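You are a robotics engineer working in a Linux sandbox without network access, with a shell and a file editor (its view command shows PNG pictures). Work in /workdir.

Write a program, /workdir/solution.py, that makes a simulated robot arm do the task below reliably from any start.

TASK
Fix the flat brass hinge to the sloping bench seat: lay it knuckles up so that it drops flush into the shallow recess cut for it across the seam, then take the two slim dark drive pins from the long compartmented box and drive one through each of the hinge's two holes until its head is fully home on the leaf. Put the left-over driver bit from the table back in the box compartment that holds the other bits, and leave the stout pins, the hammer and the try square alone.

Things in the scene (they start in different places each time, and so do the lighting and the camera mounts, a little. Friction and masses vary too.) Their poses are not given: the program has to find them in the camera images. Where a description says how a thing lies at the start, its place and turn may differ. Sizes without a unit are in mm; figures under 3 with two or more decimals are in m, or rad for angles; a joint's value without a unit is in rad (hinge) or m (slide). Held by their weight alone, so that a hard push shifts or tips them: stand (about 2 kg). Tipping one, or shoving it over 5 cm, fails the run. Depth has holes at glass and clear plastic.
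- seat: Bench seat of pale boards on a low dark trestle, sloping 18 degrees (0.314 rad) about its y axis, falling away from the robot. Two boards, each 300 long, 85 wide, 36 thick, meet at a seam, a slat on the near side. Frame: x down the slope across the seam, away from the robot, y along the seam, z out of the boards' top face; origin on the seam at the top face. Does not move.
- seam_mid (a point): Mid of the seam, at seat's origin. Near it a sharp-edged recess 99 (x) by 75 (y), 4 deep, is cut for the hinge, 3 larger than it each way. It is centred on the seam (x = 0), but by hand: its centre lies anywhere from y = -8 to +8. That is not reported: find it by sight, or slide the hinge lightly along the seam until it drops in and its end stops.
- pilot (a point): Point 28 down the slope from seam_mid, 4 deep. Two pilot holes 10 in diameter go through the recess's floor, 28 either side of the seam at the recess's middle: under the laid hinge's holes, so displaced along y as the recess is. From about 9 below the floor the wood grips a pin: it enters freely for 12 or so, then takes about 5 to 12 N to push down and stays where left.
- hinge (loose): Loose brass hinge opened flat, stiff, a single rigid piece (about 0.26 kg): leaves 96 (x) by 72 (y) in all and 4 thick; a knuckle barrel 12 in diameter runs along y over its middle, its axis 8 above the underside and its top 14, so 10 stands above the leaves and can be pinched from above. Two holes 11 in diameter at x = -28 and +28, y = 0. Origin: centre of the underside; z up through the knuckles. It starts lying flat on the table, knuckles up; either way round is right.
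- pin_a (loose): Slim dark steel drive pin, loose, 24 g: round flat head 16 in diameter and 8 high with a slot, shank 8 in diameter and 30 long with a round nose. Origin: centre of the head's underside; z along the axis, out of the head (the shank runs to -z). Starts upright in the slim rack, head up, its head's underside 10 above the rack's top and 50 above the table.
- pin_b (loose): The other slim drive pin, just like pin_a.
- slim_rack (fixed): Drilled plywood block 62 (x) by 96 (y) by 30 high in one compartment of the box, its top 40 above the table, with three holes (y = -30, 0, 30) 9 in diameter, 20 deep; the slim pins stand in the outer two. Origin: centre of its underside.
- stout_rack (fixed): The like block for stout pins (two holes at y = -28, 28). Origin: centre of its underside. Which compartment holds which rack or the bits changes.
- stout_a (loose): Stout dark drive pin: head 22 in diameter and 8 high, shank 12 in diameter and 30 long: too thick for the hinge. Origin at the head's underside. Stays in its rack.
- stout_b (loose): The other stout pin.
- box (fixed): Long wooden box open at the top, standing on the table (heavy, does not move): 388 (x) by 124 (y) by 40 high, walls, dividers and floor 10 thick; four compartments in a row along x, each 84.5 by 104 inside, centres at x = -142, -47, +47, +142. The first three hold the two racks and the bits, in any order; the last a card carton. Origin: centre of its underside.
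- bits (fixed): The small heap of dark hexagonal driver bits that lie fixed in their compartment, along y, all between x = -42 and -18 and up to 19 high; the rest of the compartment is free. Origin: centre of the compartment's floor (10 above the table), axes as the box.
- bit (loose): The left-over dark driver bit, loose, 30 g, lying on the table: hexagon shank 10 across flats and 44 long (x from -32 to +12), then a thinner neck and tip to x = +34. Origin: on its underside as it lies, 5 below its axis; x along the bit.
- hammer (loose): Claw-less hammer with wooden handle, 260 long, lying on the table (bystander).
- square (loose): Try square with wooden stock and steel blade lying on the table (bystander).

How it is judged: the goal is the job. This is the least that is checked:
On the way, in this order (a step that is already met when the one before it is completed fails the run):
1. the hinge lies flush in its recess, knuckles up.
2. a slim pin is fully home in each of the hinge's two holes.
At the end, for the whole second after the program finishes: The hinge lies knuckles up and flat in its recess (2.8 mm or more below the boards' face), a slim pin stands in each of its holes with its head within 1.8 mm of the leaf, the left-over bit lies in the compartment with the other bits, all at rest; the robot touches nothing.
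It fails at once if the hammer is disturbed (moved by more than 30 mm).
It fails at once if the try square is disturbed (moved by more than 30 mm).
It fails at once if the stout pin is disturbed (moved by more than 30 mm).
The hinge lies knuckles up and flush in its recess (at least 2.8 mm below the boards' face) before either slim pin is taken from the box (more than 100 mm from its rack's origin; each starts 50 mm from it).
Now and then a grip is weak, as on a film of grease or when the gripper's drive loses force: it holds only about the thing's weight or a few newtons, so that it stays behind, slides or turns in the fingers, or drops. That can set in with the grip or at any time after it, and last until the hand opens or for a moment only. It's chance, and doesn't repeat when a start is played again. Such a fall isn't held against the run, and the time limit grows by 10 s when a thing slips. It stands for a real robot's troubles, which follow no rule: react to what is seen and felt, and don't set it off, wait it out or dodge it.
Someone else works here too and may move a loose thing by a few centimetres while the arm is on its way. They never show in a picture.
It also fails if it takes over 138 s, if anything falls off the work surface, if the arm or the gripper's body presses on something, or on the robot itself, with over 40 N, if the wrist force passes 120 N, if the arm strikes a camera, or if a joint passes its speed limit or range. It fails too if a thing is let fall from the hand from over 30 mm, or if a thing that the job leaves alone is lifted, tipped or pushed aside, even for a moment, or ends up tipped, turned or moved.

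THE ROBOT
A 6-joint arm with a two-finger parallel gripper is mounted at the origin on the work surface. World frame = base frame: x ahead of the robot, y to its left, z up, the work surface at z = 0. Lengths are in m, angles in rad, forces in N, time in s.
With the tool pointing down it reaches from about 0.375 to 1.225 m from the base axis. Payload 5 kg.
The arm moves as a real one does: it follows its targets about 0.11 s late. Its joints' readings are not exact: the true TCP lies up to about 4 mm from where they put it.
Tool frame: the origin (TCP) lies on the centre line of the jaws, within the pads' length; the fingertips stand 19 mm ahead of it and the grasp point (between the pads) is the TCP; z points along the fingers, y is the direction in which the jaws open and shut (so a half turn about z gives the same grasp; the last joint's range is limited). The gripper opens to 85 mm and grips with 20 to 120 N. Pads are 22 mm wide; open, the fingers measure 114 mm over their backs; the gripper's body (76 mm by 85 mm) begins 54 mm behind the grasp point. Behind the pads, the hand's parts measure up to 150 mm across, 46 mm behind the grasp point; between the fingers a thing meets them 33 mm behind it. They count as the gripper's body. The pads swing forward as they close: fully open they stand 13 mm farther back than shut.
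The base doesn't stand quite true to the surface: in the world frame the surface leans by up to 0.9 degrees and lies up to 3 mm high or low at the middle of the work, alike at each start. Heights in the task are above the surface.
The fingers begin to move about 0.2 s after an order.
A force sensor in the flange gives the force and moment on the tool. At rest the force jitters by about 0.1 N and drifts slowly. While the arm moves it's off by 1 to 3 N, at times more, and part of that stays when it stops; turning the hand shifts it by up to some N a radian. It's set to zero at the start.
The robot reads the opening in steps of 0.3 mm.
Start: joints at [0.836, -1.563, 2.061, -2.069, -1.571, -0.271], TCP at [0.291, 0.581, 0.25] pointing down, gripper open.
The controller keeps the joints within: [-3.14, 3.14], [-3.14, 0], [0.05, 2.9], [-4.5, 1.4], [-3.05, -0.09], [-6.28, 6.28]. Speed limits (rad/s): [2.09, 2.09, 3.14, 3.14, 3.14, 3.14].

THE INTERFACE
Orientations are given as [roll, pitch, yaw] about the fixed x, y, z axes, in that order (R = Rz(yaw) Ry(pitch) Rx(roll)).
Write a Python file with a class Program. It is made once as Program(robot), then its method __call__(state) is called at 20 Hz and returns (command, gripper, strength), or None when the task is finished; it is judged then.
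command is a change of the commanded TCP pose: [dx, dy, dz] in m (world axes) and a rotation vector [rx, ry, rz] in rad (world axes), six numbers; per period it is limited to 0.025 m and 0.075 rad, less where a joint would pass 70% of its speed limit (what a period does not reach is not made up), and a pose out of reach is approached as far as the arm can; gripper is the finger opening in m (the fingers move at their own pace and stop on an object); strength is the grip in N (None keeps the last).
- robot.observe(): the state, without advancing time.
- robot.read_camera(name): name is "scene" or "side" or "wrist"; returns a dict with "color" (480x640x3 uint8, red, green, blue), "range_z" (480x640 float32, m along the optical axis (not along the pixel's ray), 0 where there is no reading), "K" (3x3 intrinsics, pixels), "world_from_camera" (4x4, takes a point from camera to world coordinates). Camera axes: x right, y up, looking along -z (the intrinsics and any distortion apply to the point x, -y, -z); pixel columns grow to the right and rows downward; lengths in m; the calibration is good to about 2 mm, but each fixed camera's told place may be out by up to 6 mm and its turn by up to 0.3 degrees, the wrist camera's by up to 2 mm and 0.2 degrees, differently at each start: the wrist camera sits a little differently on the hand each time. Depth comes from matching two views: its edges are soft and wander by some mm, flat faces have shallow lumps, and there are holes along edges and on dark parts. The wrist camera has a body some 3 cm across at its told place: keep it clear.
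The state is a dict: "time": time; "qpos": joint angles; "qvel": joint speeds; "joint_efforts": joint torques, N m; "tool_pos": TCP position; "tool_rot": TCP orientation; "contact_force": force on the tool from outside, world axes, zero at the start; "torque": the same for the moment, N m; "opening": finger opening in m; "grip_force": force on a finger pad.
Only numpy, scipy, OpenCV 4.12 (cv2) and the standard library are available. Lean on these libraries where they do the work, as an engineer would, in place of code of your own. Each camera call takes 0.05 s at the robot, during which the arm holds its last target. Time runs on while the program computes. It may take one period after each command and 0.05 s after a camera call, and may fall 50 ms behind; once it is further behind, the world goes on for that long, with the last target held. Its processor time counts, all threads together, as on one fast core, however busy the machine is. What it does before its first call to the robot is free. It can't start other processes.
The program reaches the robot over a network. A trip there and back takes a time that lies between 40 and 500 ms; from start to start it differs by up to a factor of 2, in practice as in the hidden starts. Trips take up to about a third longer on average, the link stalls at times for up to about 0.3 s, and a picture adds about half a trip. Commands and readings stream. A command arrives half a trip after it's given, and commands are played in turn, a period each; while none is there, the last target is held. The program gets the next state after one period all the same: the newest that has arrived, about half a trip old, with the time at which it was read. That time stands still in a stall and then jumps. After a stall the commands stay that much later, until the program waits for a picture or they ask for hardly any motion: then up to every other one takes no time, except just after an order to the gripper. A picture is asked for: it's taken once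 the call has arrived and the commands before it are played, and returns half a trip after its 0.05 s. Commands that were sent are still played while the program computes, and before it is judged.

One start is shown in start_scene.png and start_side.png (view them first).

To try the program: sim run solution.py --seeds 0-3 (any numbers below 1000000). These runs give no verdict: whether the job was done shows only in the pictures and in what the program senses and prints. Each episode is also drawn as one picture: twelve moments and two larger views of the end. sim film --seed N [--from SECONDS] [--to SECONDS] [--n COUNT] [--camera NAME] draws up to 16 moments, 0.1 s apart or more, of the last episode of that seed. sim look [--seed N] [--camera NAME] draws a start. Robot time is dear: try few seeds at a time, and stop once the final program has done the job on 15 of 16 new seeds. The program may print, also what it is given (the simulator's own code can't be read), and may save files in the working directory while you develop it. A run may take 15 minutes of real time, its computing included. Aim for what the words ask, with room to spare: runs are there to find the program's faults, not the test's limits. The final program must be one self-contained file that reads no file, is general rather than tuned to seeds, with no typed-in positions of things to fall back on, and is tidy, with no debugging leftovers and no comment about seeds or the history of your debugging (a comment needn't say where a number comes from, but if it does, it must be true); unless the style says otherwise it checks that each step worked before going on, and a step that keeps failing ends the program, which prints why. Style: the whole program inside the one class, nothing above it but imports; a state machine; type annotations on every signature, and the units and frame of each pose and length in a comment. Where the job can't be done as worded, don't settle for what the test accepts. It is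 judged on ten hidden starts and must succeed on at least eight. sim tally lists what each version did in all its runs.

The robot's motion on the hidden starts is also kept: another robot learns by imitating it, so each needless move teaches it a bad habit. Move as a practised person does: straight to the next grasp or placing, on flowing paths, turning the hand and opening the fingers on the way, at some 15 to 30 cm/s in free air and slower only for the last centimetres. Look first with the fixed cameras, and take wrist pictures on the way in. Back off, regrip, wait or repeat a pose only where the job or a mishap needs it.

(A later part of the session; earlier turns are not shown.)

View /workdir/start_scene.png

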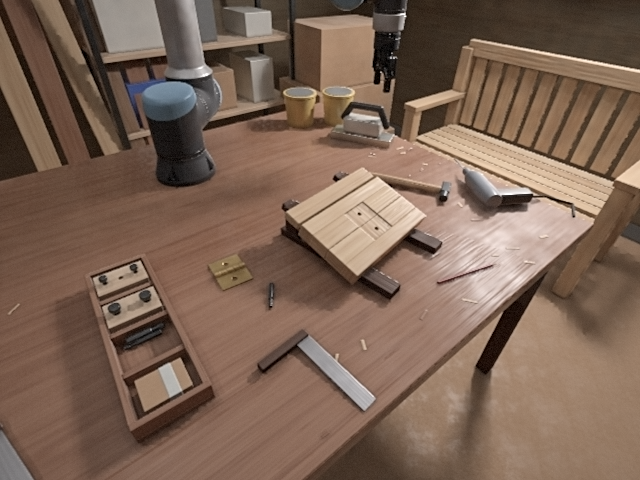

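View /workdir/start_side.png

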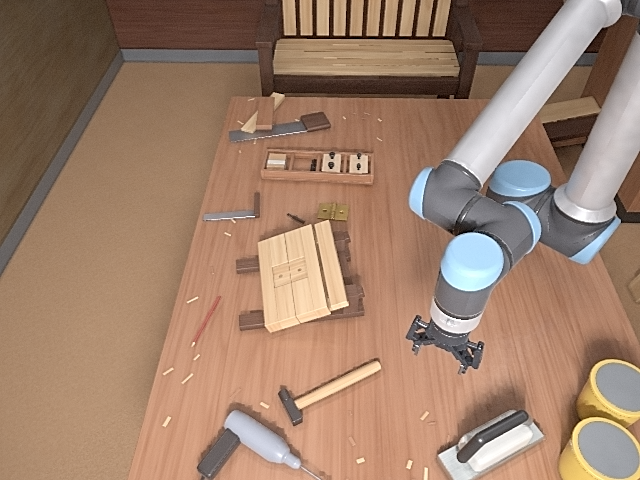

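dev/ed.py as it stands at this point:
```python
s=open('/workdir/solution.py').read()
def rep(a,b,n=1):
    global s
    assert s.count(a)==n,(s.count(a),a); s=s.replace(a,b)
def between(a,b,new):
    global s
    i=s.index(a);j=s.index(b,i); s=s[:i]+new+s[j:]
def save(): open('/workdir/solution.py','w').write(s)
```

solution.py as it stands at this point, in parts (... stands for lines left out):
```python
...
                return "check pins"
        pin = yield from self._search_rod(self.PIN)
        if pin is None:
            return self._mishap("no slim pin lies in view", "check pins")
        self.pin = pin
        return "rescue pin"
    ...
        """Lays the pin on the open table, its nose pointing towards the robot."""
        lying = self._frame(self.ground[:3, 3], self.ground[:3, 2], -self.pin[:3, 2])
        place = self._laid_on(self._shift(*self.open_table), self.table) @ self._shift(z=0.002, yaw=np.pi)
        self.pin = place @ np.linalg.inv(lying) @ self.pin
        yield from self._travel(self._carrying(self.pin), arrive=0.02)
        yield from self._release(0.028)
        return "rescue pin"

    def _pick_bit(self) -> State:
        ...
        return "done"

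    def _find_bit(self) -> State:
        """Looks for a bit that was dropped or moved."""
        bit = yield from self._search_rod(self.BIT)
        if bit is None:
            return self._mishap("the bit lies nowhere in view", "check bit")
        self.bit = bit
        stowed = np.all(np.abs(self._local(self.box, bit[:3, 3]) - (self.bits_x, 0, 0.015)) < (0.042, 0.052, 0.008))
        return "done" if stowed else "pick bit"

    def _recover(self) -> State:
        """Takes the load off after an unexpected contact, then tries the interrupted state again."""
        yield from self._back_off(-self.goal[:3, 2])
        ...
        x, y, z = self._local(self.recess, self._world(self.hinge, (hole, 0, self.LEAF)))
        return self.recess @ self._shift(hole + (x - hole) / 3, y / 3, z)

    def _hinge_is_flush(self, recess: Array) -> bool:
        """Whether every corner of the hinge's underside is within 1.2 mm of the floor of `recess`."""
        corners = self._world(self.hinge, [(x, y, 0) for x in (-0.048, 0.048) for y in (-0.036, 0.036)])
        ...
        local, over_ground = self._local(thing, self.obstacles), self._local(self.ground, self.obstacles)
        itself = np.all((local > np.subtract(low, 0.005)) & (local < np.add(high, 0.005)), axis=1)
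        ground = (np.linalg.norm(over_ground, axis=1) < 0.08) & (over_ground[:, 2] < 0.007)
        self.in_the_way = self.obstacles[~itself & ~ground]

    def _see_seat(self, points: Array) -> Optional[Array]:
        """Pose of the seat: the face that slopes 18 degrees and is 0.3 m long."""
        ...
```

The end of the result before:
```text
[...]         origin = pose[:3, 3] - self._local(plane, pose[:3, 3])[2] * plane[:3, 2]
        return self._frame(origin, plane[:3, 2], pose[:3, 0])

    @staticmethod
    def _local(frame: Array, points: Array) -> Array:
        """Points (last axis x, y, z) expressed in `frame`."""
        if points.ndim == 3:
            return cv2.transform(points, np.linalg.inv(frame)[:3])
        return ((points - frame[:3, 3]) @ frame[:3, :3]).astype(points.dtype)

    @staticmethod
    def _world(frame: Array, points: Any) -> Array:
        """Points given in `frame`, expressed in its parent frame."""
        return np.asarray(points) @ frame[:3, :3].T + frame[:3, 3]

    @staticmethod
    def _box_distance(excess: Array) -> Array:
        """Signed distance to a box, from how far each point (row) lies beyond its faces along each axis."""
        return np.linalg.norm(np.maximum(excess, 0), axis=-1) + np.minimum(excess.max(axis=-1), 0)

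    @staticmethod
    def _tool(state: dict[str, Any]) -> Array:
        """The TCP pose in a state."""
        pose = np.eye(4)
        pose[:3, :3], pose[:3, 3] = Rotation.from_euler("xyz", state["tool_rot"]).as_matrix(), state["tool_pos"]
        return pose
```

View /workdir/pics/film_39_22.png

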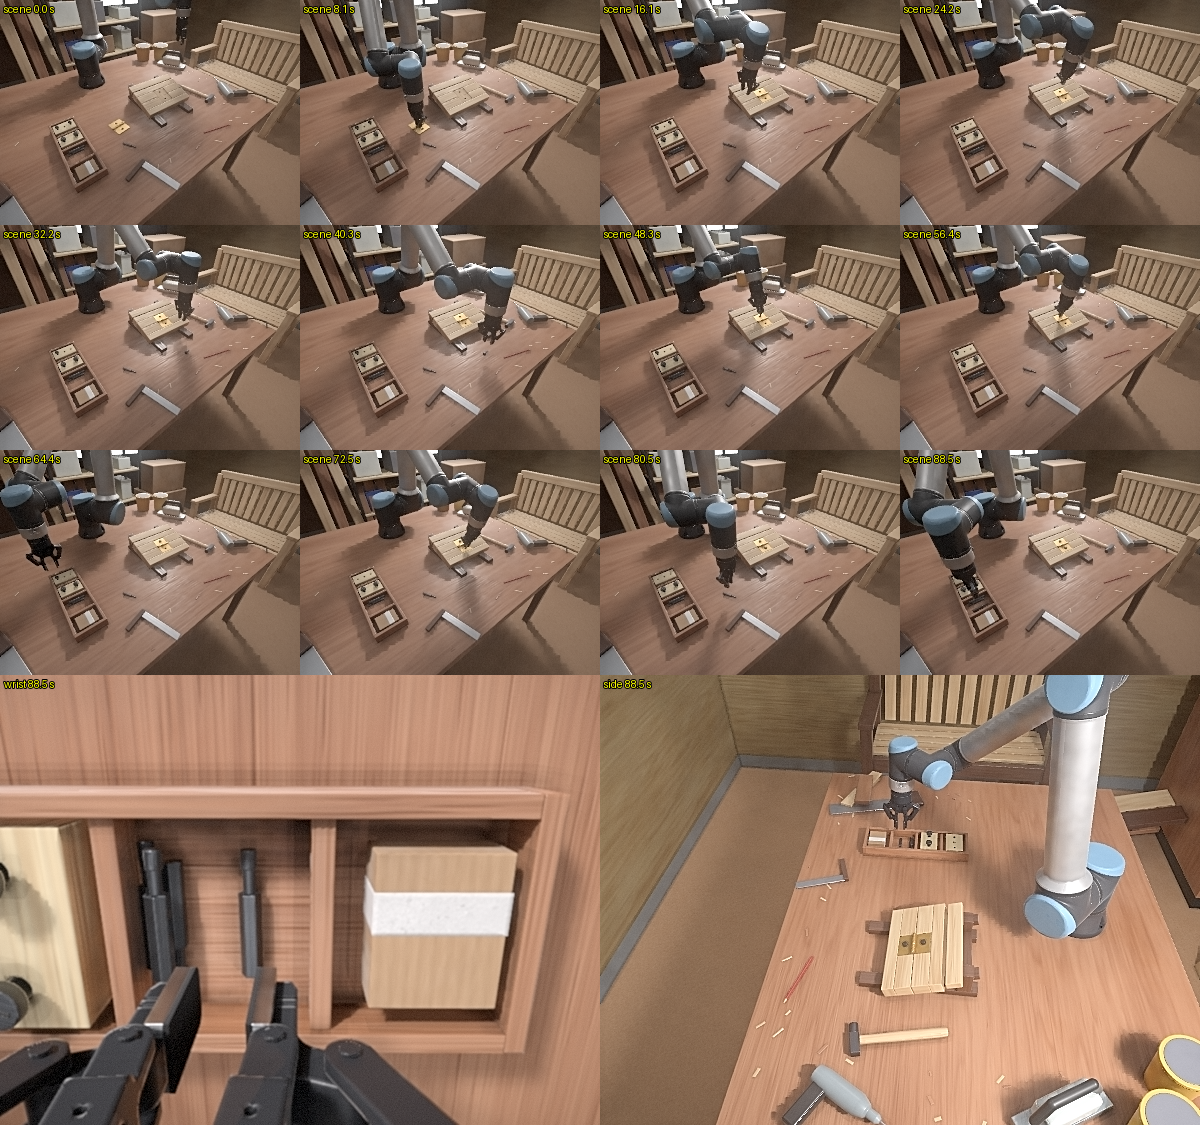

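```bash
cd /workdir/dev; python3 - <<'E'
from ed import *
rep('''        self.in_the_way = self.obstacles[~itself & ~ground]
''','''        self.obstacles, self.in_the_way = self.obstacles[~itself], self.obstacles[~itself & ~ground]
''')
rep('''            return self._mishap("no slim pin lies in view", "check pins")''','''            return self._mishap("no slim pin lies in view", "give up" if self.name_before == "pick pin" else "check pins")''')
rep('''        """Looks for a bit that was dropped or moved."""
''','''        """Looks for a bit that was dropped or moved, unless it was already over its compartment."""
        if self.name_before == "stow bit" and self._in_bits_compartment(self.lost_at):
            return "check bit"
''')
rep('''"the bit lies nowhere in view", "check bit")''','''"the bit lies nowhere in view", "give up")''')
between("        stowed = np.all(","    def _recover",'''        on_floor = self._local(self.box, bit[:3, 3])[2] < 0.023
        return "done" if on_floor and self._in_bits_compartment(bit[:3, 3]) else "pick bit"

''')
rep('''    def _hinge_is_flush(''','''    def _in_bits_compartment(self, point: Array) -> bool:
        """Whether a point is in or above the compartment that holds the bits."""
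        return bool(np.all(np.abs(self._local(self.box, point)[:2] - (self.bits_x, 0)) < (0.042, 0.052)))

    def _hinge_is_flush(''')
rep('''        self.pin = place @ np.linalg.inv(lying) @ self.pin
        yield from self._travel(self._carrying(self.pin), arrive=0.02)
''','''        pin = place @ np.linalg.inv(lying) @ self.pin
        yield from self._travel(self._carrying(pin), arrive=0.02)
        self.pin = pin
''')
save()
E
sed -n 212,480p ../solution.py
```

```bash
cd /workdir; sed -n 480,720p solution.py
```

```bash
cd /workdir; sed -n 720,960p solution.py; awk 'length>120{print FILENAME": "FNR": "length}' solution.py
```

```text
        yield from self._release(0.03)
        return "check hinge"

    def _check_hinge(self) -> State:
        """Looks back on the way up to see that all four corners are down in the recess."""
        yield from self._travel(self._hand(self.recess, self.VIEW, self.barrel_yaw))
        picture = yield from self._look()
        if not self._see_laid_hinge(picture, any_yaw=True):
            self.lost_at = self.recess[:3, 3]
            return self._mishap("the hinge is not at the recess", "find hinge")
        if not self._hinge_is_flush(self.recess):
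            downhill = self.hinge[:3, 2] @ self.recess[:3, :2]
            self.lay_nudge += 0.0008 * downhill / max(np.linalg.norm(downhill), 0.03)
            return self._mishap("the hinge rides on the rim of the recess", "pick hinge")
        return "pick pin"

    def _find_hinge(self) -> State:
        """Looks for a hinge that was dropped or moved."""
        for view in self._search_views():
            yield from self._travel(view)
            picture = yield from self._look()
            hinge = self._see_hinge(picture, self._shift(*view[:3, 3]), 0.3)
            if hinge is not None:
                self.hinge = self._facing(hinge, self.recess[:3, 0])
                return "pick hinge"
        return self._mishap("the hinge lies nowhere in view with its knuckles up", "give up")

    def _pick_pin(self) -> State:
        """Takes the nearer slim pin from its rack by the head."""
        def hand(pin: np.ndarray, height: float) -> np.ndarray:
            return self._hand(self._frame(pin[:3, 3], pin[:3, 2], self.recess[:3, 0]), height)

        places = [self.box @ self._shift(self.slim_x, y, 0.05) for y in (-0.03, 0.03)]
        places.sort(key=lambda place: np.linalg.norm(place[:3, 3] - self.recess[:3, 3]))
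        self.jaws = 0.034
        yield from self._travel(hand(places[len(self.empty_holes) < 2], 0.078))
        picture = yield from self._look()
        pins = self._see_racked_pins(picture)
        if not pins:
            return self._mishap("no slim pin stands in the rack", "find pin")
        if len(pins) == 2:
            self.box = self._shift(*np.mean([pin[:3, 3] for pin in pins], axis=0)
                                   - np.mean([place[:3, 3] for place in places], axis=0)) @ self.box
        pin = min(pins, key=lambda pin: np.linalg.norm(pin[:3, 3] - self.goal[:3, 3]))
        self.pin = self._frame(pin[:3, 3], pin[:3, 2], self.recess[:3, 0])
        yield from self._approach(hand(self.pin, 0.002 + self.TIP), 0.025)
        if not (yield from self._grip("pin", self.pin, 2 * self.HEAD, 25.0)):
            return self._mishap("the fingers did not close on a slim pin's head", "pick pin")
        return "drive pin"

    def _drive_pin(self) -> State:
        """Measures the held pin and the hole from above it, then pushes the pin in as far as the pads allow."""
        hole = self.empty_holes[0]
        yaw = np.pi if self.held[0, 2] < -0.3 else 0.0  # a slanted pin goes in with the hand leaning up the slope
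        hover = self._home(hole) @ self._shift(z=self.SHANK + 0.028, yaw=yaw)
        yield from self._travel(self._carrying(hover))
        picture = yield from self._look()
        if not (self._see_laid_hinge(picture, any_yaw=False) and self._hinge_is_flush(self.recess)):
            return self._mishap("the hinge is not to be seen flush in its recess", "drive pin")
        self._see_held_pin(picture)
        home = self._home(hole) @ self._shift(yaw=yaw)
        tips = self._world(np.linalg.inv(self.held), [(x, 0, self.TIP) for x in (-0.011, 0.011)])  # m, pin frame
        proud = 0.0 if tips[:, 2].min() > 0.0005 else 0.002 - tips[:, 2].min()
        try:
            yield from self._approach(self._carrying(home @ self._shift(z=proud - 0.0012)), self.SHANK + 0.006 - proud,
                                      creep=self.SHANK + 0.002 - proud)
        except self.Bump:
            yield from self._back_off(home[:3, 2])
            if self._local(home, self._world(self.goal, self.held[:3, 3]))[2] > self.SHANK - 0.008:
                return self._mishap("the pin met the hole's rim", "drive pin")
            proud = self.SHANK
        seated = not proud and (yield from self._bear_down(home[:3, 2]))
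        yield from self._release(0.028)
        self.empty_holes.remove(hole)
        return "pick pin" if seated and self.empty_holes else "check pins"

    def _check_pins(self) -> State:
        """Looks back on the way up to measure how high each head stands above its leaf."""
        yield from self._travel(self._hand(self.recess, self.VIEW))
        picture = yield from self._look()
        if not (self._see_laid_hinge(picture, any_yaw=False) and self._hinge_is_flush(self.recess)):
            return self._mishap("the hinge is not to be seen flush in its recess", "check pins")
        gaps = {hole: self._see_head_gap(picture, hole) for hole in self.HOLES}
        self.empty_holes = [hole for hole, gap in gaps.items() if gap is None]
        for hole, gap in gaps.items():
            if gap is not None and gap > 0.001:
                self.proud = (hole, gap)
                return self._mishap(f"a pin stands {gap * 1000:.1f} mm proud", "press pin")
        return "pick pin" if self.empty_holes else "pick bit"

    def _press_pin(self) -> State:
        """Presses a proud pin home with the shut fingertips."""
        hole, gap = self.proud
        self.jaws = 0.0
        yield from self._wait(0.2)
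        home = self._home(hole)
        yield from self._approach(self._hand(home, self.HEAD + self.TIP - 0.0006), gap + 0.012, creep=gap + 0.002)
        yield from self._bear_down(home[:3, 2])
        return "check pins"

    def _find_pin(self) -> State:
        """Looks for a slim pin that was dropped, unless it was already in its hole."""
        if self.name_before == "drive pin":
            if np.linalg.norm(self.lost_at - self._home(self.empty_holes[0])[:3, 3]) < self.SHANK + self.TIP:
                return "check pins"
        pin = yield from self._search_rod(self.PIN)
        if pin is None:
            return self._mishap("no slim pin lies in view", "give up" if self.name_before == "pick pin" else "check pins")
        self.pin = pin
        return "rescue pin"

    def _rescue_pin(self) -> State:
        """Picks a lying pin up by the head with the hand leaning over it, so that the shank sticks out ahead.
        Where there is no room to lean, takes it from above to shift it first."""
        self.jaws, self.in_the_way = 0.028, self.obstacles
        above = self._frame(self.pin[:3, 3], self.table[:3, 2], -self.pin[:3, 2])
        yield from self._travel(self._roomiest(self._hand(above, self.VIEW + more) for more in (0, 0.03, 0.06)))
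        picture = yield from self._look()
        pin = self._see_lying_rod(picture, self.PIN, self.pin)
        if pin is None:
            self.lost_at = self.pin[:3, 3]
            return self._mishap("the lying pin is gone", "find pin")
        self.pin = pin
        self._see_obstacles(picture, pin, (-0.008, -0.008, -self.SHANK), (0.008, 0.008, self.HEAD))
        head = self._shift(-0.006, 0, 0.015)  # middle of the head, tool frame: in the pads' lower corner
        hand = self._roomiest(pin @ np.linalg.inv(head @ self._turn((0, slant, 0)) @ self.FLIP @ self._shift(z=-0.004))
                              for slant in (0.7, 0.82, 0.58))
        then = "drive pin"
        outward = hand[:2, 2] @ hand[:2, 3] / np.linalg.norm(hand[:2, 3])  # pointing outwards lowers the arm's wrist
        if outward > 0.2 or self._clearance(hand) < 0.004:
            hand, then = self._roomiest(self._pinches(pin, (0.004, -0.003, 0.011), self.TIP - 0.0055)), "shift pin"
        if self._clearance(hand) < -0.002:
            return self._mishap("there is no room for the hand at the dropped pin", "give up")
        yield from self._approach(hand, 0.03, along=self.ground[:3, 2])
        if not (yield from self._grip("pin", pin, 2 * self.HEAD, 40.0)):
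            return self._mishap("the fingers did not close on the lying pin's head", "rescue pin")
        return then

    def _shift_pin(self) -> State:
        """Lays the pin on the open table, its nose pointing towards the robot."""
        lying = self._frame(self.ground[:3, 3], self.ground[:3, 2], -self.pin[:3, 2])
        place = self._laid_on(self._shift(*self.open_table), self.table) @ self._shift(z=0.002, yaw=np.pi)
        pin = place @ np.linalg.inv(lying) @ self.pin
        yield from self._travel(self._carrying(pin), arrive=0.02)
        self.pin = pin
        yield from self._release(0.028)
        return "rescue pin"

    def _pick_bit(self) -> State:
        """Pinches the bit's shank, near its centre of mass if there is room."""
        places = (0.005, 0.014, 0.023, -0.003)  # m, along the bit
        self.jaws, self.in_the_way, self.ground = 0.024, self.obstacles, self.table
        yield from self._travel(self._roomiest(self._pinches(self.bit, places, self.VIEW)))
        picture = yield from self._look()
        bit = self._see_lying_rod(picture, self.BIT, self.bit)
        if bit is None:
            self.lost_at = self.bit[:3, 3]
            return self._mishap("the bit is not where it was", "find bit")
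        self.bit = bit
        self._see_obstacles(picture, bit, (-0.006, -0.006, -0.034), (0.006, 0.006, 0.032))
        hand = self._roomiest(self._pinches(bit, places, self.TIP - 0.0033))
        if self._clearance(hand) < -0.002:
            return self._mishap("there is no room for the hand at the bit", "give up")
        yield from self._approach(hand, 0.025, along=self.ground[:3, 2])
        if not (yield from self._grip("bit", bit, 0.011, 40.0)):
            return self._mishap("the fingers did not close on the bit", "pick bit")
        return "stow bit"

    def _stow_bit(self) -> State:
        """Sets the bit down beside the others, in the middle of the compartment's free floor."""
        along = np.copysign(1, (self.goal @ self.held)[:3, 2] @ self.box[:3, 1]) * self.box[:3, 1]
        place = self._frame(self._world(self.box, (self.bits_x + 0.012, 0, 0.017)), along, self.box[:3, 2])
        yield from self._travel(self._carrying(place), arrive=0.04)
        yield from self._release(0.02)
        return "check bit"

    def _check_bit(self) -> State:
        """Looks back on the way up to see the bit lying on the compartment's floor."""
        floor = self.box @ self._shift(self.bits_x, 0, 0.01)
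        above = self._frame(self._world(floor, (0.012, 0, 0)), floor[:3, 2], self.goal[:3, 0])
        yield from self._travel(self._hand(above, self.VIEW + 0.01))
        picture = yield from self._look()
        x, y, z = cv2.split(self._local(floor, picture["points"]))
        bit = (np.abs(x - 0.012) < 0.027) & (np.abs(y) < 0.048) & (np.abs(z - 0.01) < 0.006) & self._steel(picture)
        if bit.sum() < 400:
            self.lost_at = floor[:3, 3]
            return self._mishap("the bit is not in its compartment", "find bit")
        return "done"

    def _find_bit(self) -> State:
        """Looks for a bit that was dropped or moved, unless it was already over its compartment."""
        if self.name_before == "stow bit" and self._in_bits_compartment(self.lost_at):
            return "check bit"
        bit = yield from self._search_rod(self.BIT)
        if bit is None:
            return self._mishap("the bit lies nowhere in view", "give up")
        self.bit = bit
        on_floor = self._local(self.box, bit[:3, 3])[2] < 0.023
        return "done" if on_floor and self._in_bits_compartment(bit[:3, 3]) else "pick bit"

    def _recover(self) -> State:
        """Takes the load off after an unexpected contact, then tries the interrupted state again."""
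        yield from self._back_off(-self.goal[:3, 2])
        return self.name_before

    def _pinches(self, rod: Array, places: tuple, height: float) -> Iterator[Array]:
        """TCP poses with the jaws across a lying rod, `height` above its axis at one of the `places` (m, rod
        frame z). The plainest come first, then ever more leaning and skewed ones."""
        ways = np.array(list(product(places, (0, 0.17, -0.17), (0, 0.3, -0.3, 0.45, -0.45), (0, 0.3, -0.3), (0, np.pi))))
        for place, roll, pitch, skew, side in ways[np.argsort(np.abs(ways - ways[0]) @ (40, 5, 2, 4, 0.3))]:
            middle = self._frame(self._world(rod, (0, 0, place)), self.ground[:3, 2], rod[:3, 2])
            middle = self._facing(middle, self.goal[:3, 0]) @ self._shift(z=0.016 * abs(roll) + 0.006 * abs(pitch))
            yield self._hand(middle @ self._shift(yaw=skew) @ self._turn((roll, pitch, 0)), height, side)

    def _search_views(self) -> list[Array]:
        """TCP poses, pointing down, that overlook the place of a loss and then the rest of the work area."""
        spots = [self.lost_at, self._world(self.recess, (0.17, 0, 0)),
                 (self.recess[:3, 3] + self.box[:3, 3]) / 2, self.box[:3, 3]]
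        spots.sort(key=lambda spot: np.linalg.norm(spot[:2] - self.lost_at[:2]))
        grounds = [self._laid_on(self._shift(*spot), self.table) for spot in spots]
        return [self._hand(self._frame(ground[:3, 3], ground[:3, 2], self.goal[:3, 0]) @ self._shift(x=-0.05), 0.24)
                for ground in grounds]

    def _search_rod(self, shape: tuple) -> Action:
        """Looks from one search view after another. Returns the pose of a lying rod, or None."""
        for view in self._search_views():
            yield from self._travel(view)
            picture = yield from self._look()
            rod = self._see_lying_rod(picture, shape, self._shift(*self.lost_at))
            if rod is not None:
                return rod
        return None

    def _home(self, hole: float) -> Array:
        """Pose of a pin that is home in the hole at x = `hole`: in the pilot hole, a little towards the leaf's."""
        x, y, z = self._local(self.recess, self._world(self.hinge, (hole, 0, self.LEAF)))
        return self.recess @ self._shift(hole + (x - hole) / 3, y / 3, z)

    def _in_bits_compartment(self, point: Array) -> bool:
        """Whether a point is in or above the compartment that holds the bits."""
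        return bool(np.all(np.abs(self._local(self.box, point)[:2] - (self.bits_x, 0)) < (0.042, 0.052)))

    def _hinge_is_flush(self, recess: Array) -> bool:
        """Whether every corner of the hinge's underside is within 1.2 mm of the floor of `recess`."""
        corners = self._world(self.hinge, [(x, y, 0) for x in (-0.048, 0.048) for y in (-0.036, 0.036)])
        return bool(self._local(recess, corners)[:, 2].max() < 0.0012)

    # ------------------------------------------------------------------ motion

    def _order(self, pose: Array) -> Order:
        """The order that makes `pose` the commanded TCP pose. Also keeps the estimate of the link's delay."""
        step = pose[:3, 3] - self.goal[:3, 3]
        turn = Rotation.from_matrix(pose[:3, :3] @ self.goal[:3, :3].T).as_rotvec()
        self.goal = pose
        self.sent.appendleft(pose[:3, 3])
        if len(self.sent) == self.sent.maxlen and np.linalg.norm(self.sent[8] - self.sent[9]) > 0.005:
            self.delay = self.PERIOD * np.argmin(np.linalg.norm(np.array(self.sent) - self.state["tool_pos"], axis=1))
        return np.concatenate([step, turn]), self.jaws, self.strength

    def _wait(self, seconds: float) -> Action:
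        """Holds the commanded pose."""
        for _ in range(round(seconds / self.PERIOD)):
            yield self._order(self.goal)

    def _look(self) -> Action:
        """Lets the arm come to rest and returns a wrist picture. Also zeroes the force reading, and adopts the
        arm's pose if the controller has cut an order short."""
        yield from self._wait(0.15)
        picture = self._picture("wrist")
```

```text
        picture = self._picture("wrist")
        self.sent.clear()
        yield self._order(self.goal)
        while np.linalg.norm(self.state["tool_pos"] - self.goal[:3, 3]) > 0.0012:
            yield from self._wait(0.2)
            if np.abs(self.state["qvel"]).max() < 0.005:
                self.goal = self._tool(self.state)
        self.rest_force = self.state["contact_force"]
        return picture

    def _grip(self, name: str, pose: Array, width: float, strength: float) -> Action:
        """Closes on the thing at `pose`. Returns whether the fingers stopped at about `width`; reopens if not."""
        opened, self.jaws, self.strength = self.jaws, 0.0, strength
        opening, since = opened, self.state["time"]
        for _ in range(round(3.0 / self.PERIOD)):
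            yield self._order(self.goal)
            if abs(self.state["opening"] - opening) > 0.0004:
                opening, since = self.state["opening"], self.state["time"]
            if opening < opened - 0.002 and self.state["time"] - since > 0.12:
                break
        if abs(opening + self.FINGER_GIVE * strength - width) > 0.0035:
            yield from self._release(opened)
            return False
        self.held = np.linalg.inv(self.goal) @ pose
        across = self.held[:3, np.argmax(np.abs(self.held[1, :3]))]
        self.held = self._turn(np.cross(across, (0, np.sign(across[1]), 0))) @ self.held  # the pads square it ...
        self.held[1, 3] = 0.0                                                             # ... and centre it
        self.holding, self.held_width = name, opening
        self.gripped_in, self.gripped_at = self.name, self.goal[:3, 3]
        return True

    def _release(self, opening: float) -> Action:
        """Opens the fingers and gives them time to let go."""
        self.jaws, self.holding = opening, ""
        yield from self._wait(0.4)

    def _bear_down(self, normal: Array) -> Action:
        """Presses against `normal`, by 3 mm at most, until it takes more than the wood's grip can give.
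        Returns whether that happened about where it was expected."""
        start = self.goal[:3, 3]
        while True:
            yield from self._wait(self.delay + 0.15)
            force = (self.state["contact_force"] - self.rest_force) @ normal
            self.pressing = self.state["time"] + 1.5
            further = (start - self.goal[:3, 3]) @ normal
            if force > 14 or further > 0.0025:
                return bool(force > 14 and further < 0.0009)
            deeper = min((26 - force) / self.STIFFNESS, 0.001)
            for _ in range(3):
                yield self._order(self._shift(*-normal * deeper / 3) @ self.goal)

    def _back_off(self, direction: Array) -> Action:
        """Returns to 3 mm short of where the arm was stopped and waits for the force to fall."""
        blocked = self._tool(self.state)
        for _ in range(3):
            yield self._order(self._shift(*(blocked[:3, 3] + 0.003 * direction - self.goal[:3, 3]) * 0.7) @ self.goal)
        yield from self._wait(self.delay + 0.1)

    def _approach(self, target: Array, straight: float, creep: float = 0.0, along: Optional[Array] = None) -> Action:
        """Swings onto the line of approach (the held thing's z axis, else the tool's, unless `along` is given),
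        follows it over the last `straight` and goes at a crawl over the last `creep`."""
        if along is None:
            along = (target @ self.held)[:3, 2] if self.holding else -target[:3, 2]
        start, end = self.goal[:3, 3], target[:3, 3]
        corner = end + along * max(straight, (straight + (start - end) @ along) / 2)
        path = np.vstack([self._bend(start, corner, end + along * straight), np.linspace(end + along * straight, end, 30)])
        self.way_out = along * straight
        yield from self._follow(path, target, 0.0, straight, creep)

    def _travel(self, target: Array, arrive: float = 0.0) -> Action:
        """Moves to `target` in one sweep, just high enough over whatever stands between. It leaves the way it
        came in, and the last `arrive` is straight down."""
        start, end, leave = self.goal[:3, 3], target[:3, 3], self.way_out
        out = leave / np.linalg.norm(leave) if leave.any() else self.table[:3, 2]
        leave, back = float(np.linalg.norm(leave)), self.table[:3, 2]
        radius, hang = self.LOADS[self.holding]
        nearby = self.obstacles[np.all(np.abs(self.obstacles[:, :2] - (start + end)[:2] / 2)
                                       < np.abs(end - start)[:2] / 2 + 0.15, axis=1)]
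        rises = np.array([leave and leave + 0.035, arrive and arrive + 0.035])
        for _ in range(20):
            top, far_top = start + out * rises[0], end + back * rises[1]
            run = (far_top - top) * min(0.5, 0.13 / (np.linalg.norm(far_top - top) + 1e-9))
            first, last = start + out * max(leave, rises[0] - 0.08), end + back * max(arrive, rises[1] - 0.08)
            path = np.vstack([np.linspace(start, first, 30), self._bend(first, top, top + run),
                              np.linspace(top + run, far_top - run, 30),
                              self._bend(far_top - run, far_top, last), np.linspace(last, end, 30)])
            probes = path[30:-30:2]
            aside = np.minimum(np.linalg.norm(np.cross(probes - start, out), axis=1),
                               np.linalg.norm(np.cross(probes - end, back), axis=1))
            apart, above = spatial.distance.cdist(probes[:, :2], nearby[:, :2]), probes[:, 2:] - nearby[:, 2]
            grazes = (aside > 0.008) & np.any(((apart < radius) & (above < hang + 0.015))
                                              | ((apart < 0.08) & (above < -0.025)), axis=1)
            if not grazes.any():
                break
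            gone = np.linalg.norm(probes[grazes] - start, axis=1) < np.linalg.norm(probes[grazes] - end, axis=1)
            rises += 0.012 * np.array([gone.any(), not gone.all()])
        self.way_out = back * arrive
        yield from self._follow(path, target, leave, arrive, 0.0)

    def _follow(self, path: Array, target: Array, leave: float, arrive: float, creep: float) -> Action:
        """Runs along a path of TCP positions, turning to the target's orientation between the straight stretches
        `leave` and `arrive`. Raises Slip if the held thing is lost and Bump on a hard contact."""
        distance = np.concatenate([[0], np.cumsum(np.linalg.norm(np.diff(path, axis=0), axis=1) + 1e-7)])
        along = np.linspace(0, distance[-1], 240)
        path = interpolate.interp1d(distance, path, axis=0)(along)
        share = np.clip((along - leave) / max(along[-1] - leave - arrive, 1e-6), 0, 1)
        share = (1 - np.cos(np.pi * share)) / 2
        first, last = self._attitude(self.goal), self._attitude(target)
        first[2] += 2 * np.pi * round((self.yaw - first[2]) / (2 * np.pi))
        last[2] = min((yaw for yaw in last[2] + 2 * np.pi * np.arange(-1, 2) if abs(yaw) < 4.5),
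                      key=lambda yaw: abs(yaw - first[2]))  # the shorter way round, within the last joint's range
        course = np.hstack([path, first + share[:, None] * (last - first)])

        # Turning is counted as distance, so that one speed profile limits both.
        steps = np.diff(course, axis=0) * (self.FREE_SPEED / np.array([self.FREE_SPEED] * 3 + [self.LEAN_RATE] * 2 + [self.TURN_RATE]))
        lengths = np.linalg.norm(steps, axis=1) + 1e-9
        progress = np.concatenate([[0], np.cumsum(lengths)])
        curvature = np.linalg.norm(np.gradient(steps / lengths[:, None], axis=0), axis=1) / lengths
        curvature = ndimage.uniform_filter1d(np.append(curvature, 0), 9) + 1e-6
        left = progress[-1] - progress
        limit = np.minimum(self.FREE_SPEED, np.sqrt(1.5 * self.ACCELERATION / np.abs(curvature)))
        limit = np.minimum(limit, 0.02 + (3.0 if arrive else 5.0) * np.maximum(left - creep, 0))
        limit = np.minimum(limit, 0.04 + 4.0 * progress) if leave else limit
        limit[[0, -1]] = 0
        ramp = 2 * self.ACCELERATION * progress
        speed = np.sqrt(np.minimum(np.minimum.accumulate(limit ** 2 - ramp) + ramp,
                                   np.minimum.accumulate((limit ** 2 + ramp)[::-1])[::-1] - ramp).clip(1e-8))
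        times = np.concatenate([[0], np.cumsum(2 * lengths / (speed[1:] + speed[:-1]))])
        ticks = interpolate.interp1d(times, course, axis=0)(np.linspace(0, times[-1], int(times[-1] / self.PERIOD) + 2))

        for tick, previous in zip(ticks[1:], ticks):
            self.yaw = tick[5]
            yield self._order(self._shift(*tick[:3]) @ self._turn((*tick[3:5], 0)) @ self._shift(yaw=tick[5]) @ self.FLIP)
            if np.linalg.norm(self.state["contact_force"] - self.rest_force) > 32 and self.pressing < self.state["time"]:
                raise self.Bump
            if self.holding and self.state["opening"] < self.held_width - 0.005:
                self.lost_at, self.way_out = self.state["tool_pos"], np.zeros(3)
                for fade in (0.8, 0.6, 0.4, 0.2):
                    yield self._order(self._shift(*(tick - previous)[:3] * fade) @ self.goal)
                raise self.Slip

    def _attitude(self, pose: Array) -> Array:
        """The hand's orientation as a lean (x, y of a rotation vector) after a yaw, all in rad."""
        axis = np.cross((0, 0, 1), -pose[:3, 2])
        lean = axis / np.sinc(np.arccos(np.clip(-pose[2, 2], -1, 1)) / np.pi)
        upright = self._turn(-lean) @ pose
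        return np.array([lean[0], lean[1], np.arctan2(upright[1, 0], upright[0, 0])])

    @staticmethod
    def _bend(start: Array, corner: Array, end: Array) -> Array:
        """Points on the parabola from `start` to `end` that rounds `corner`."""
        t = np.linspace(0, 1, 30)[:, None]
        return (1 - t) ** 2 * start + 2 * t * (1 - t) * corner + t ** 2 * end

    def _hand(self, frame: Array, height: float, yaw: float = 0.0) -> Array:
        """The TCP pose `height` above `frame`, pointing at it, with the camera's side turned `yaw` from its x."""
        return frame @ self._shift(z=height, yaw=yaw) @ self.FLIP

    def _carrying(self, pose: Array) -> Array:
        """The TCP pose that puts the held thing at `pose`."""
        return pose @ np.linalg.inv(self.held)

    def _clearance(self, hand: Array) -> float:
        """Least distance (m) from the hand at a TCP pose to what is in the way."""
        points = self._local(hand, self.in_the_way[np.linalg.norm(self.in_the_way - hand[:3, 3], axis=1) < 0.17])
        jaw = self.jaws / 2
        parts = np.array([((0, 0, -0.004), (0.011, jaw + 0.015, 0.018)),       # m, tool frame: middle, half size
                          ((0, 0, -0.024), (0.014, jaw + 0.022, 0.005)),       # of the fingers, their roots,
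                          ((0, 0, -0.037), (0.015, jaw + 0.032, 0.010)),       # the links,
                          ((0, 0, -0.052), (0.019, jaw / 2 + 0.048, 0.006)),
                          ((0, 0, -0.080), (0.019, jaw / 4 + 0.062, 0.022)),   # the knuckles,
                          ((0, 0, -0.130), (0.038, 0.043, 0.076)),             # the body
                          (self.camera_in_tool[:3, 3], (0.02, 0.02, 0.02))])   # and the camera
        return float(self._box_distance(np.abs(points[:, None] - parts[:, 0]) - parts[:, 1]).min(initial=1.0))

    def _roomiest(self, hands: Iterable[Array]) -> Array:
        """The first TCP pose that clears the obstacles by 7 mm, or else the one that clears them best."""
        tried = []
        for hand in hands:
            tried.append((self._clearance(hand), hand))
            if tried[-1][0] > 0.007:
                break
        return max(tried, key=lambda entry: entry[0])[1]

    # ------------------------------------------------------------------ seeing

    def _picture(self, camera: str) -> Picture:
        """Takes a picture. Adds each pixel's point (nan without depth), hue, saturation and value; for the
        wrist camera also the TCP pose at that moment and a mask of the pixels that show the hand."""
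        picture = dict(self.robot.read_camera(camera))
        pose = picture["world_from_camera"].copy()
        if camera == "wrist":
            picture["tool"] = pose @ np.linalg.inv(self.camera_in_tool)
            pose[:3, 3] += picture["tool"][:3, :3] @ self.mount_error
        picture["pose"] = pose
        (fx, _, cx), (_, fy, cy) = picture["K"][:2]
        depth = np.where(picture["range_z"] > 0, picture["range_z"], np.nan)
        columns, rows = np.arange(depth.shape[1]), np.arange(depth.shape[0])[:, None]
        rays = np.dstack([depth * (columns - cx) / fx, depth * (cy - rows) / fy, -depth])  # m, camera frame
        picture["points"] = cv2.transform(rays.astype(np.float32), pose[:3])
        picture["hsv"] = cv2.cvtColor(cv2.blur(picture["color"].astype(np.float32), (3, 3)), cv2.COLOR_RGB2HSV)
        picture["hand"] = np.zeros(depth.shape, bool)
        if camera == "wrist":
            x, y, z = cv2.split(self._local(picture["tool"], picture["points"]))  # m, tool frame
            off_centre = np.abs(y) - self.state["opening"] / 2
            pads = (np.abs(x) < 0.014) & (z < self.TIP + 0.003) & (off_centre > -0.001) & (off_centre < 0.017)
            picture["hand"] = cv2.dilate((pads | (z < -0.012)).astype(np.uint8), np.ones((7, 7))) > 0
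        return picture

    def _calibrate_wrist(self) -> bool:
        """Finds the wrist camera's mounting error from where it sees the open pads."""
        picture = self._picture("wrist")
        self.camera_in_tool = np.linalg.inv(self.goal) @ picture["pose"]
        x, y, z = cv2.split(self._local(self.goal, picture["points"]))  # m, tool frame as the camera has it
        pads = (z > -0.022) & (z < -0.002)
        faces = pads & (np.abs(x) < 0.006) & (np.abs(y) < 0.047)
        flanks = pads & (x > 0.006) & (np.abs(np.abs(y) - 0.046) < 0.002)
        if min(np.sum(faces & (y < 0)), np.sum(faces & (y > 0)), np.sum(flanks)) < 30:
            return False
        left, right = np.median(y[faces & (y < 0)]), np.median(y[faces & (y > 0)])
        middle = np.median(x[flanks]) - 0.011
        # The tip is the strongest edge along the inner face of the pad that is turned to the camera.
        along = np.arange(0.0, 0.012, 0.00005)
        face = np.stack(np.broadcast_arrays(middle + np.linspace(-0.004, 0.004, 15)[:, None], left, along), -1)
        pixels = self._project(picture, self._world(self.goal, face)).astype(np.float32)
        shade = cv2.remap(picture["color"].astype(np.float32), pixels, None, cv2.INTER_CUBIC).mean(axis=(0, 2))
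        tip = along[np.argmax(ndimage.gaussian_filter1d(shade, 10, order=1))]
        self.mount_error = -np.array([middle, (left + right) / 2, tip - 0.0060])
        return bool(np.linalg.norm(self.mount_error) < 0.006)

    def _see_layout(self, picture: Picture) -> Optional[str]:
        """Finds the rough poses of everything in a scene picture. Returns the name of what is missing."""
        points, hsv = picture["points"].reshape(-1, 3), picture["hsv"].reshape(-1, 3)
        reach = np.hypot(points[:, 0], points[:, 1])
        inside = (points[:, 0] > 0) & (reach > 0.25) & (reach < 1.2) & (np.abs(points[:, 2] - 0.08) < 0.11)
        points, hsv = points[inside], hsv[inside]
        self.table = self._fit_plane(points[points[:, 2] < 0.03], 0.003)
        height = self._local(self.table, points)[:, 2]
        self.obstacles = self._thin(points[height > 0.02])
        seat, box = self._see_seat(points[height > 0.05]), self._see_box(points)
        if seat is None or box is None:
```

```text
        if seat is None or box is None:
            return "seat" if seat is None else "box"
        self.recess, self.box = seat @ self._shift(z=-self.LEAF), box
        between = (seat[:3, 3] + box[:3, 3]) / 2 + np.array(list(product(np.linspace(-0.1, 0.1, 11), (-0.05, 0, 0.05), (0,))))
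        room = spatial.distance.cdist(between[:, :2], self._thin(points[height > 0.007])[:, :2]).min(axis=1)
        self.open_table = between[np.argmax(room)]

        in_box = self._local(box, points)
        low = (height > 0) & (height < 0.018) & np.any(np.abs(in_box[:, :2]) > (0.2, 0.068), axis=1)
        table_hue = np.median(hsv[np.abs(height) < 0.002, 0])
        yellow = points[low & (hsv[:, 0] > table_hue + 5) & (hsv[:, 0] < 80)]
        patches = [self._rectangle(yellow[part]) for part in self._clusters(yellow, 0.006, 150)]
        misfits = [abs(length - 0.1) + abs(width - 0.074) for _, length, width in patches]
        if min(misfits, default=1.0) > 0.035:
            return "hinge"
        self.hinge = patches[int(np.argmin(misfits))][0]

        # The bit is a dull sliver of the right size with bare table all round it.
        redness = hsv[:, 1] * hsv[:, 2]
        dull = points[low & (height > 0.003) & (redness < 0.7 * np.median(redness[np.abs(height) < 0.002]))]
        best = 0.045
        for part in self._clusters(dull, 0.004, 40):
            pose, length, width = self._rectangle(dull[part])
            misfit = abs(length - 0.067) + abs(width - 0.013)
            if misfit < best:
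                around = self._top_view(picture, pose, 0.002, 0.05)[1][10:-10]
                misfit += 0.1 * (1 - np.mean(np.abs(np.vstack([around[:6], around[-6:]])) < 0.005))
            if misfit < best:
                best, self.bit = misfit, self._frame(self._world(pose, (0, 0, 0.005)), pose[:3, 0], pose[:3, 2])
        return "bit" if best == 0.045 else None

    def _see_obstacles(self, picture: Picture, thing: Array, low: tuple, high: tuple) -> None:
        """Replaces the obstacles in sight of a wrist picture by what it shows of them, and picks out those that may
        be in the way of a grip: all but the ground and the thing itself, which fills the box from `low` to `high`
        (m, in the frame `thing`)."""
        depth = picture["range_z"]
        sound = (cv2.morphologyEx(depth, cv2.MORPH_GRADIENT, np.ones((3, 3))) < 0.008) & (depth > 0) & ~picture["hand"]
        column, row = np.round(self._project(picture, self.obstacles)).T
        inside = np.flatnonzero((column >= 0) & (column < depth.shape[1]) & (row >= 0) & (row < depth.shape[0]))
        seen = depth[row[inside].astype(int), column[inside].astype(int)]
        superseded = inside[seen > -self._local(picture["pose"], self.obstacles[inside])[:, 2] - 0.005]
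        points = picture["points"][sound][::5]
        self.obstacles = self._thin(np.vstack([np.delete(self.obstacles, superseded, axis=0),
                                               points[self._local(self.table, points)[:, 2] > 0.007]]))
        local, over_ground = self._local(thing, self.obstacles), self._local(self.ground, self.obstacles)
        itself = np.all((local > np.subtract(low, 0.005)) & (local < np.add(high, 0.005)), axis=1)
        ground = (np.linalg.norm(over_ground, axis=1) < 0.08) & (over_ground[:, 2] < 0.007)
        self.obstacles, self.in_the_way = self.obstacles[~itself], self.obstacles[~itself & ~ground]

    def _see_seat(self, points: Array) -> Optional[Array]:
        """Pose of the seat: the face that slopes 18 degrees and is 0.3 m long."""
        up = self.table[:3, 2]
        for part in self._clusters(points, 0.012, 1000):
            face = points[part]
            for tolerance in (0.003, 0.002):
                plane = self._fit_plane(face, tolerance)
                plane = self._frame(plane[:3, 3], plane[:3, 2], -up)
                local = self._local(plane, face)
                low, high = np.percentile(local[np.abs(local[:, 2]) < 0.003], (0.5, 99.5), axis=0)
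                face = face[local[:, 0] > high[0] - 0.15]  # drops the slat, which lies lower than the boards
            if abs(np.arccos(plane[:3, 2] @ up) - 0.314) < 0.06 and abs(high[1] - low[1] - 0.3) < 0.03:
                return plane @ self._shift(high[0] - 0.083, (low[1] + high[1]) / 2)
        return None

    def _see_box(self, points: Array) -> Optional[Array]:
        """Pose of the box. Also notes which compartments hold the slim pins and the bits."""
        rim = points[np.abs(self._local(self.table, points)[:, 2] - 0.039) < 0.007]
        for part in self._clusters(rim, 0.008, 500):
            box, length, width = self._rectangle(rim[part])
            if abs(length - 0.395) > 0.025 or abs(width - 0.124) > 0.02:
                continue
            for pose in (box, box @ self._shift(yaw=np.pi)):
                x, y, z = self._local(pose, points).T
                contents = [z[(np.abs(x - middle) < 0.035) & (np.abs(y) < 0.045)] for middle in self.COMPARTMENTS]
                hollow = np.array([np.mean(heights < 0.025) for heights in contents])
                heads = np.array([np.mean(heights > 0.05) for heights in contents])
                bits = int(np.argmax(hollow))
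                if bits < 3 and heads[3] < 0.02:
                    slim = min((k for k in range(3) if k != bits), key=heads.__getitem__)
                    self.slim_x, self.bits_x = self.COMPARTMENTS[slim], self.COMPARTMENTS[bits]
                    return pose
        return None

    def _see_recess(self, picture: Picture) -> Optional[Array]:
        """Pose of the recess, from the boards' face and the two dark pilot holes."""
        frame = self._see_boards(picture)
        if frame is None:
            return None
        step, half = 0.0005, 0.07  # m per pixel and half width of the top view
        colour, height = self._top_view(picture, frame, step, half)
        shade = np.log(colour.mean(axis=2) + 10)
        shade[height > 0.008] = np.median(shade[np.abs(height) < 0.008])
        darkness = cv2.medianBlur((cv2.GaussianBlur(shade, (0, 0), 16) - cv2.GaussianBlur(shade, (0, 0), 5)), 3)
        apart = round(self.HOLES[1] / step)
        pairs = np.minimum(darkness[:, 2 * apart:], darkness[:, :-2 * apart])[70:-70]
        row, column = np.unravel_index(np.argmax(pairs), pairs.shape)
        if pairs[row, column] < 0.1:
            return None
        frame = frame @ self._shift((column + apart) * step - half, (row + 70) * step - half)
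        outline = [self._circle(x, 0.005) for x in self.HOLES] + [self._seam(-0.034, 0.034)]
        return self._snap(picture, frame, np.vstack(outline), True)

    def _see_boards(self, picture: Picture) -> Optional[Array]:
        """The recess pose, with its height and tilt renewed from the boards around it. Also notes their tone."""
        x, y, z = cv2.split(np.abs(self._local(self.recess, picture["points"])))
        face = (x < 0.072) & (y < 0.13) & (z < 0.018) & ((x > 0.06) | (y > 0.052)) & ~picture["hand"]
        if face.sum() < 2000:
            return None
        self.wood_tone = float(np.median(self._tone(picture["hsv"][face])))
        plane = self._fit_plane(picture["points"][face], 0.0015) @ self._shift(z=-self.LEAF)
        return self._laid_on(self.recess, plane)

    def _see_hinge(self, picture: Picture, near: Array, radius: float, any_yaw: bool = True) -> Optional[Array]:
        """Pose of the hinge, if it is knuckles up within `radius` of the pose `near`. Unless `any_yaw`, it is
        taken to be turned much as `near` is, and its barrel need not show."""
        tone = self._tone(picture["hsv"])
        brass = (tone > (self.wood_tone + self.BRASS_TONE) / 2) & (tone < 80) & (picture["hsv"][..., 2] > 25)
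        x, y, _ = cv2.split(self._local(near, picture["points"]))
        box_x, box_y, _ = cv2.split(np.abs(self._local(self.box, picture["points"])))
        around = (np.hypot(x, y) < radius) & ~picture["hand"] & ((box_x > 0.2) | (box_y > 0.065))  # racks look alike
        solid = around & (cv2.morphologyEx(brass.astype(np.uint8), cv2.MORPH_OPEN, np.ones((9, 9))) > 0)
        if solid.sum() < 1500:
            return None
        leaf = self._laid_on(near, self._fit_plane(picture["points"][solid], 0.0012))
        if any_yaw:
            beside = cv2.morphologyEx(solid.astype(np.uint8), cv2.MORPH_CLOSE, np.ones((35, 35))) > 0
            barrel = self._local(leaf, picture["points"][around & beside])
            barrel = barrel[np.abs(barrel[:, 2] - 0.009) < 0.002, :2]
            if len(barrel) < 150:
                return None
            dx, dy, x, y = cv2.fitLine(barrel, cv2.DIST_WELSCH, 0.004, 1e-5, 1e-3).ravel()
            leaf = leaf @ self._shift(x, y, yaw=np.arctan2(-dx * np.sign(dy), abs(dy)))

        # Roughly: where a rectangle of the hinge's size takes in most brass and least else.
        step, half = 0.001, 0.1  # m per pixel and half width of the top view
        visible = ~picture["hand"] & ~(self._local(leaf, picture["points"])[..., 2] > 0.003)
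        votes = self._top_view(picture, leaf, step, half, np.where(brass, 1, -1) * visible)[0]
        matches = []
        for degrees in np.arange(-15, 16, 1.5):
            turned = cv2.warpAffine(votes, cv2.getRotationMatrix2D((half / step,) * 2, degrees, 1), votes.shape)
            _, score, _, pixel = cv2.minMaxLoc(cv2.blur(turned, (95, 71), borderType=cv2.BORDER_CONSTANT))
            matches.append((score, degrees, pixel))
        score, degrees, pixel = max(matches)
        if any_yaw and score < 0.25:
            return None
        leaf = leaf @ self._shift(yaw=np.radians(degrees)) @ self._shift(*np.array(pixel) * step - half)

        # Exactly: the leaves' upper edges, and the lower edges of the flanks that face the camera.
        edges = []
        for side in (-1, 1):
            edges += [np.linspace((0.048 * side, -0.034, side, 0), (0.048 * side, 0.034, side, 0), 40),
                      np.linspace((0.01, 0.036 * side, 0, side), (0.046, 0.036 * side, 0, side), 24),
                      np.linspace((-0.01, 0.036 * side, 0, side), (-0.046, 0.036 * side, 0, side), 24)]
        upper = np.vstack(edges)
        camera = self._local(leaf, picture["pose"][:3, 3])
        lower = upper[np.sum((camera[:2] - upper[:, :2]) * upper[:, 2:], axis=1) > 0]
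        lower[:, :2] += (camera[:2] - lower[:, :2]) * self.LEAF / (camera[2] + self.LEAF)
        sunk = np.linalg.norm(self._local(self.recess, leaf[:3, 3]) - (0, 0, self.LEAF)) < 0.01
        return self._snap(picture, leaf, upper if sunk else np.vstack([upper, lower]), False) @ self._shift(z=-self.LEAF)

    def _see_laid_hinge(self, picture: Picture, any_yaw: bool) -> bool:
        """Renews the poses of the hinge and of the recess, which a push may have shifted. Returns whether both
        were seen."""
        recess, hinge = self._see_boards(picture), self._see_hinge(picture, self.hinge, 0.08, any_yaw)
        if recess is None or hinge is None:
            return False
        self.hinge = hinge
        if self._hinge_is_flush(recess):
            offset = self._local(recess, hinge[:3, 3])[:2]
            recess = recess @ self._shift(*offset - np.clip(offset, -0.002, 0.002))
        seam = np.vstack([self._seam(0.04, 0.075), self._seam(-0.075, -0.04)])
        face = recess @ self._shift(z=self.LEAF)
        self.recess = recess @ self._shift(x=self._local(face, self._snap(picture, face, seam, True, rigid=True)[:3, 3])[0])
        return True

    def _see_head_gap(self, picture: Picture, hole: float) -> Optional[float]:
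        """Gap (m) between the leaf and the head of the pin in the hole at x = `hole`; None if the hole is empty."""
        x, y, z = cv2.split(self._local(self.hinge @ self._shift(hole, 0, self.LEAF), picture["points"]))
        top = (np.hypot(x, y) < 0.006) & (z > 0.005) & ~picture["hand"]
        return float(np.median(z[top])) - self.HEAD if top.sum() > 60 else None

    def _see_held_pin(self, picture: Picture) -> None:
        """Renews the held pin's pose in the hand if it has slid or turned by more than the fit's own scatter."""
        pin = picture["tool"] @ self.held
        near = np.linalg.norm(self._local(pin, picture["points"]), axis=2) < self.SHANK + 0.006
        between = np.abs(self._local(picture["tool"], picture["points"])[..., 1]) < self.HEAD - 0.002
        surface = cv2.erode((near & between & ~picture["hand"]).astype(np.uint8), np.ones((5, 5))) > 0
        if surface.sum() < 60:
            return
        seen, _ = self._fit_rod(picture["points"][surface], pin, self.PIN, free=(0, 2, 4))
        ends = [(0, 0, self.HEAD), (0, 0, -self.SHANK)]
        if np.linalg.norm(self._world(seen, ends) - self._world(pin, ends), axis=1).max() > 0.0013:
            self.held = np.linalg.inv(picture["tool"]) @ seen

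    def _see_head(self, picture: Picture, top: Array) -> Array:
        """Pose of an upright slim pin, refined from the rough pose `top` of its head's upper face."""
        local = self._local(top, picture["points"])
        face = (np.hypot(local[..., 0], local[..., 1]) < 0.006) & (np.abs(local[..., 2]) < 0.004)
        top = top @ self._shift(z=float(np.median(local[face, 2])))
        rim = self._circle(0.0, self.PIN[0][2])
        camera = self._local(top, picture["pose"][:3, 3])[:2]
        far_side = rim[:, 2:] @ camera < 0.2 * np.linalg.norm(camera)  # on the near side the flank hides the edge
        return self._snap(picture, top, rim[far_side], True, rigid=True) @ self._shift(z=-self.HEAD)

    def _see_racked_pins(self, picture: Picture) -> list[Array]:
        """Poses of the slim pins that stand in their rack."""
        rack = self.box @ self._shift(self.slim_x, z=0.04)  # middle of the rack's top
        x, y, z = cv2.split(self._local(rack, picture["points"]))
        around = (np.abs(x) < 0.04) & (np.abs(y) < 0.058) & ~picture["hand"]
        if np.sum(around & (np.abs(z) < 0.01)) < 2000:
            return []
        rack = self._laid_on(rack, self._fit_plane(picture["points"][around & (np.abs(z) < 0.01)], 0.0012))
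        points = picture["points"][around]
        points = points[np.abs(self._local(rack, points)[:, 2] - 0.021) < 0.0055]
        pins = []
        for part in self._clusters(points, 0.002, 150):
            local = self._local(rack, points[part])
            low, high = np.percentile(local, (2, 98), axis=0)
            if np.all(np.abs(high - low - 0.014)[:2] < 0.004):
                x, y, _ = (low + high) / 2
                pins.append(self._see_head(picture, rack @ self._shift(x, y, np.median(local[:, 2]))))
        return pins

    @staticmethod
    def _tone(hsv: Array) -> Array:
        """How yellow and how deep a colour is: hue in degrees plus 25 times saturation."""
        return hsv[..., 0] + 25 * hsv[..., 1]

    @staticmethod
    def _steel(picture: Picture) -> Array:
        """Mask of the pixels that are grey or black and not the hand."""
        red, _, blue = cv2.split(cv2.blur(picture["color"].astype(np.float32), (3, 3)))
        return ((red - blue < 0.13 * red + 6) | (red < 0.4 * cv2.blur(red, (61, 61)))) & ~picture["hand"]

    def _see_lying_rod(self, picture: Picture, shape: tuple, near: Array) -> Optional[Array]:
        """Pose of the loose rod that lies nearest to the pose `near`, with x off the face that it lies on.
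        Also notes that face as the ground."""
        points = picture["points"][::2, ::2][~(self._steel(picture) | picture["hand"])[::2, ::2]]
        radius = shape[0][2]
        for rod in sorted(self._see_rods(picture, shape), key=lambda rod: np.linalg.norm(rod[:2, 3] - near[:2, 3])):
            in_heap = np.all(np.abs(self._local(self.box, rod[:3, 3]) - (self.bits_x - 0.03, 0, 0.018)) < (0.014, 0.05, 0.012))
solution.py: 319: 122
solution.py: 420: 121
solution.py: 545: 123
solution.py: 594: 135
solution.py: 612: 122
solution.py: 613: 121
solution.py: 723: 126
solution.py: 878: 121
solution.py: 892: 124
solution.py: 960: 127
solution.py: 1037: 121
solution.py: 1052: 121
solution.py: 1092: 121
```

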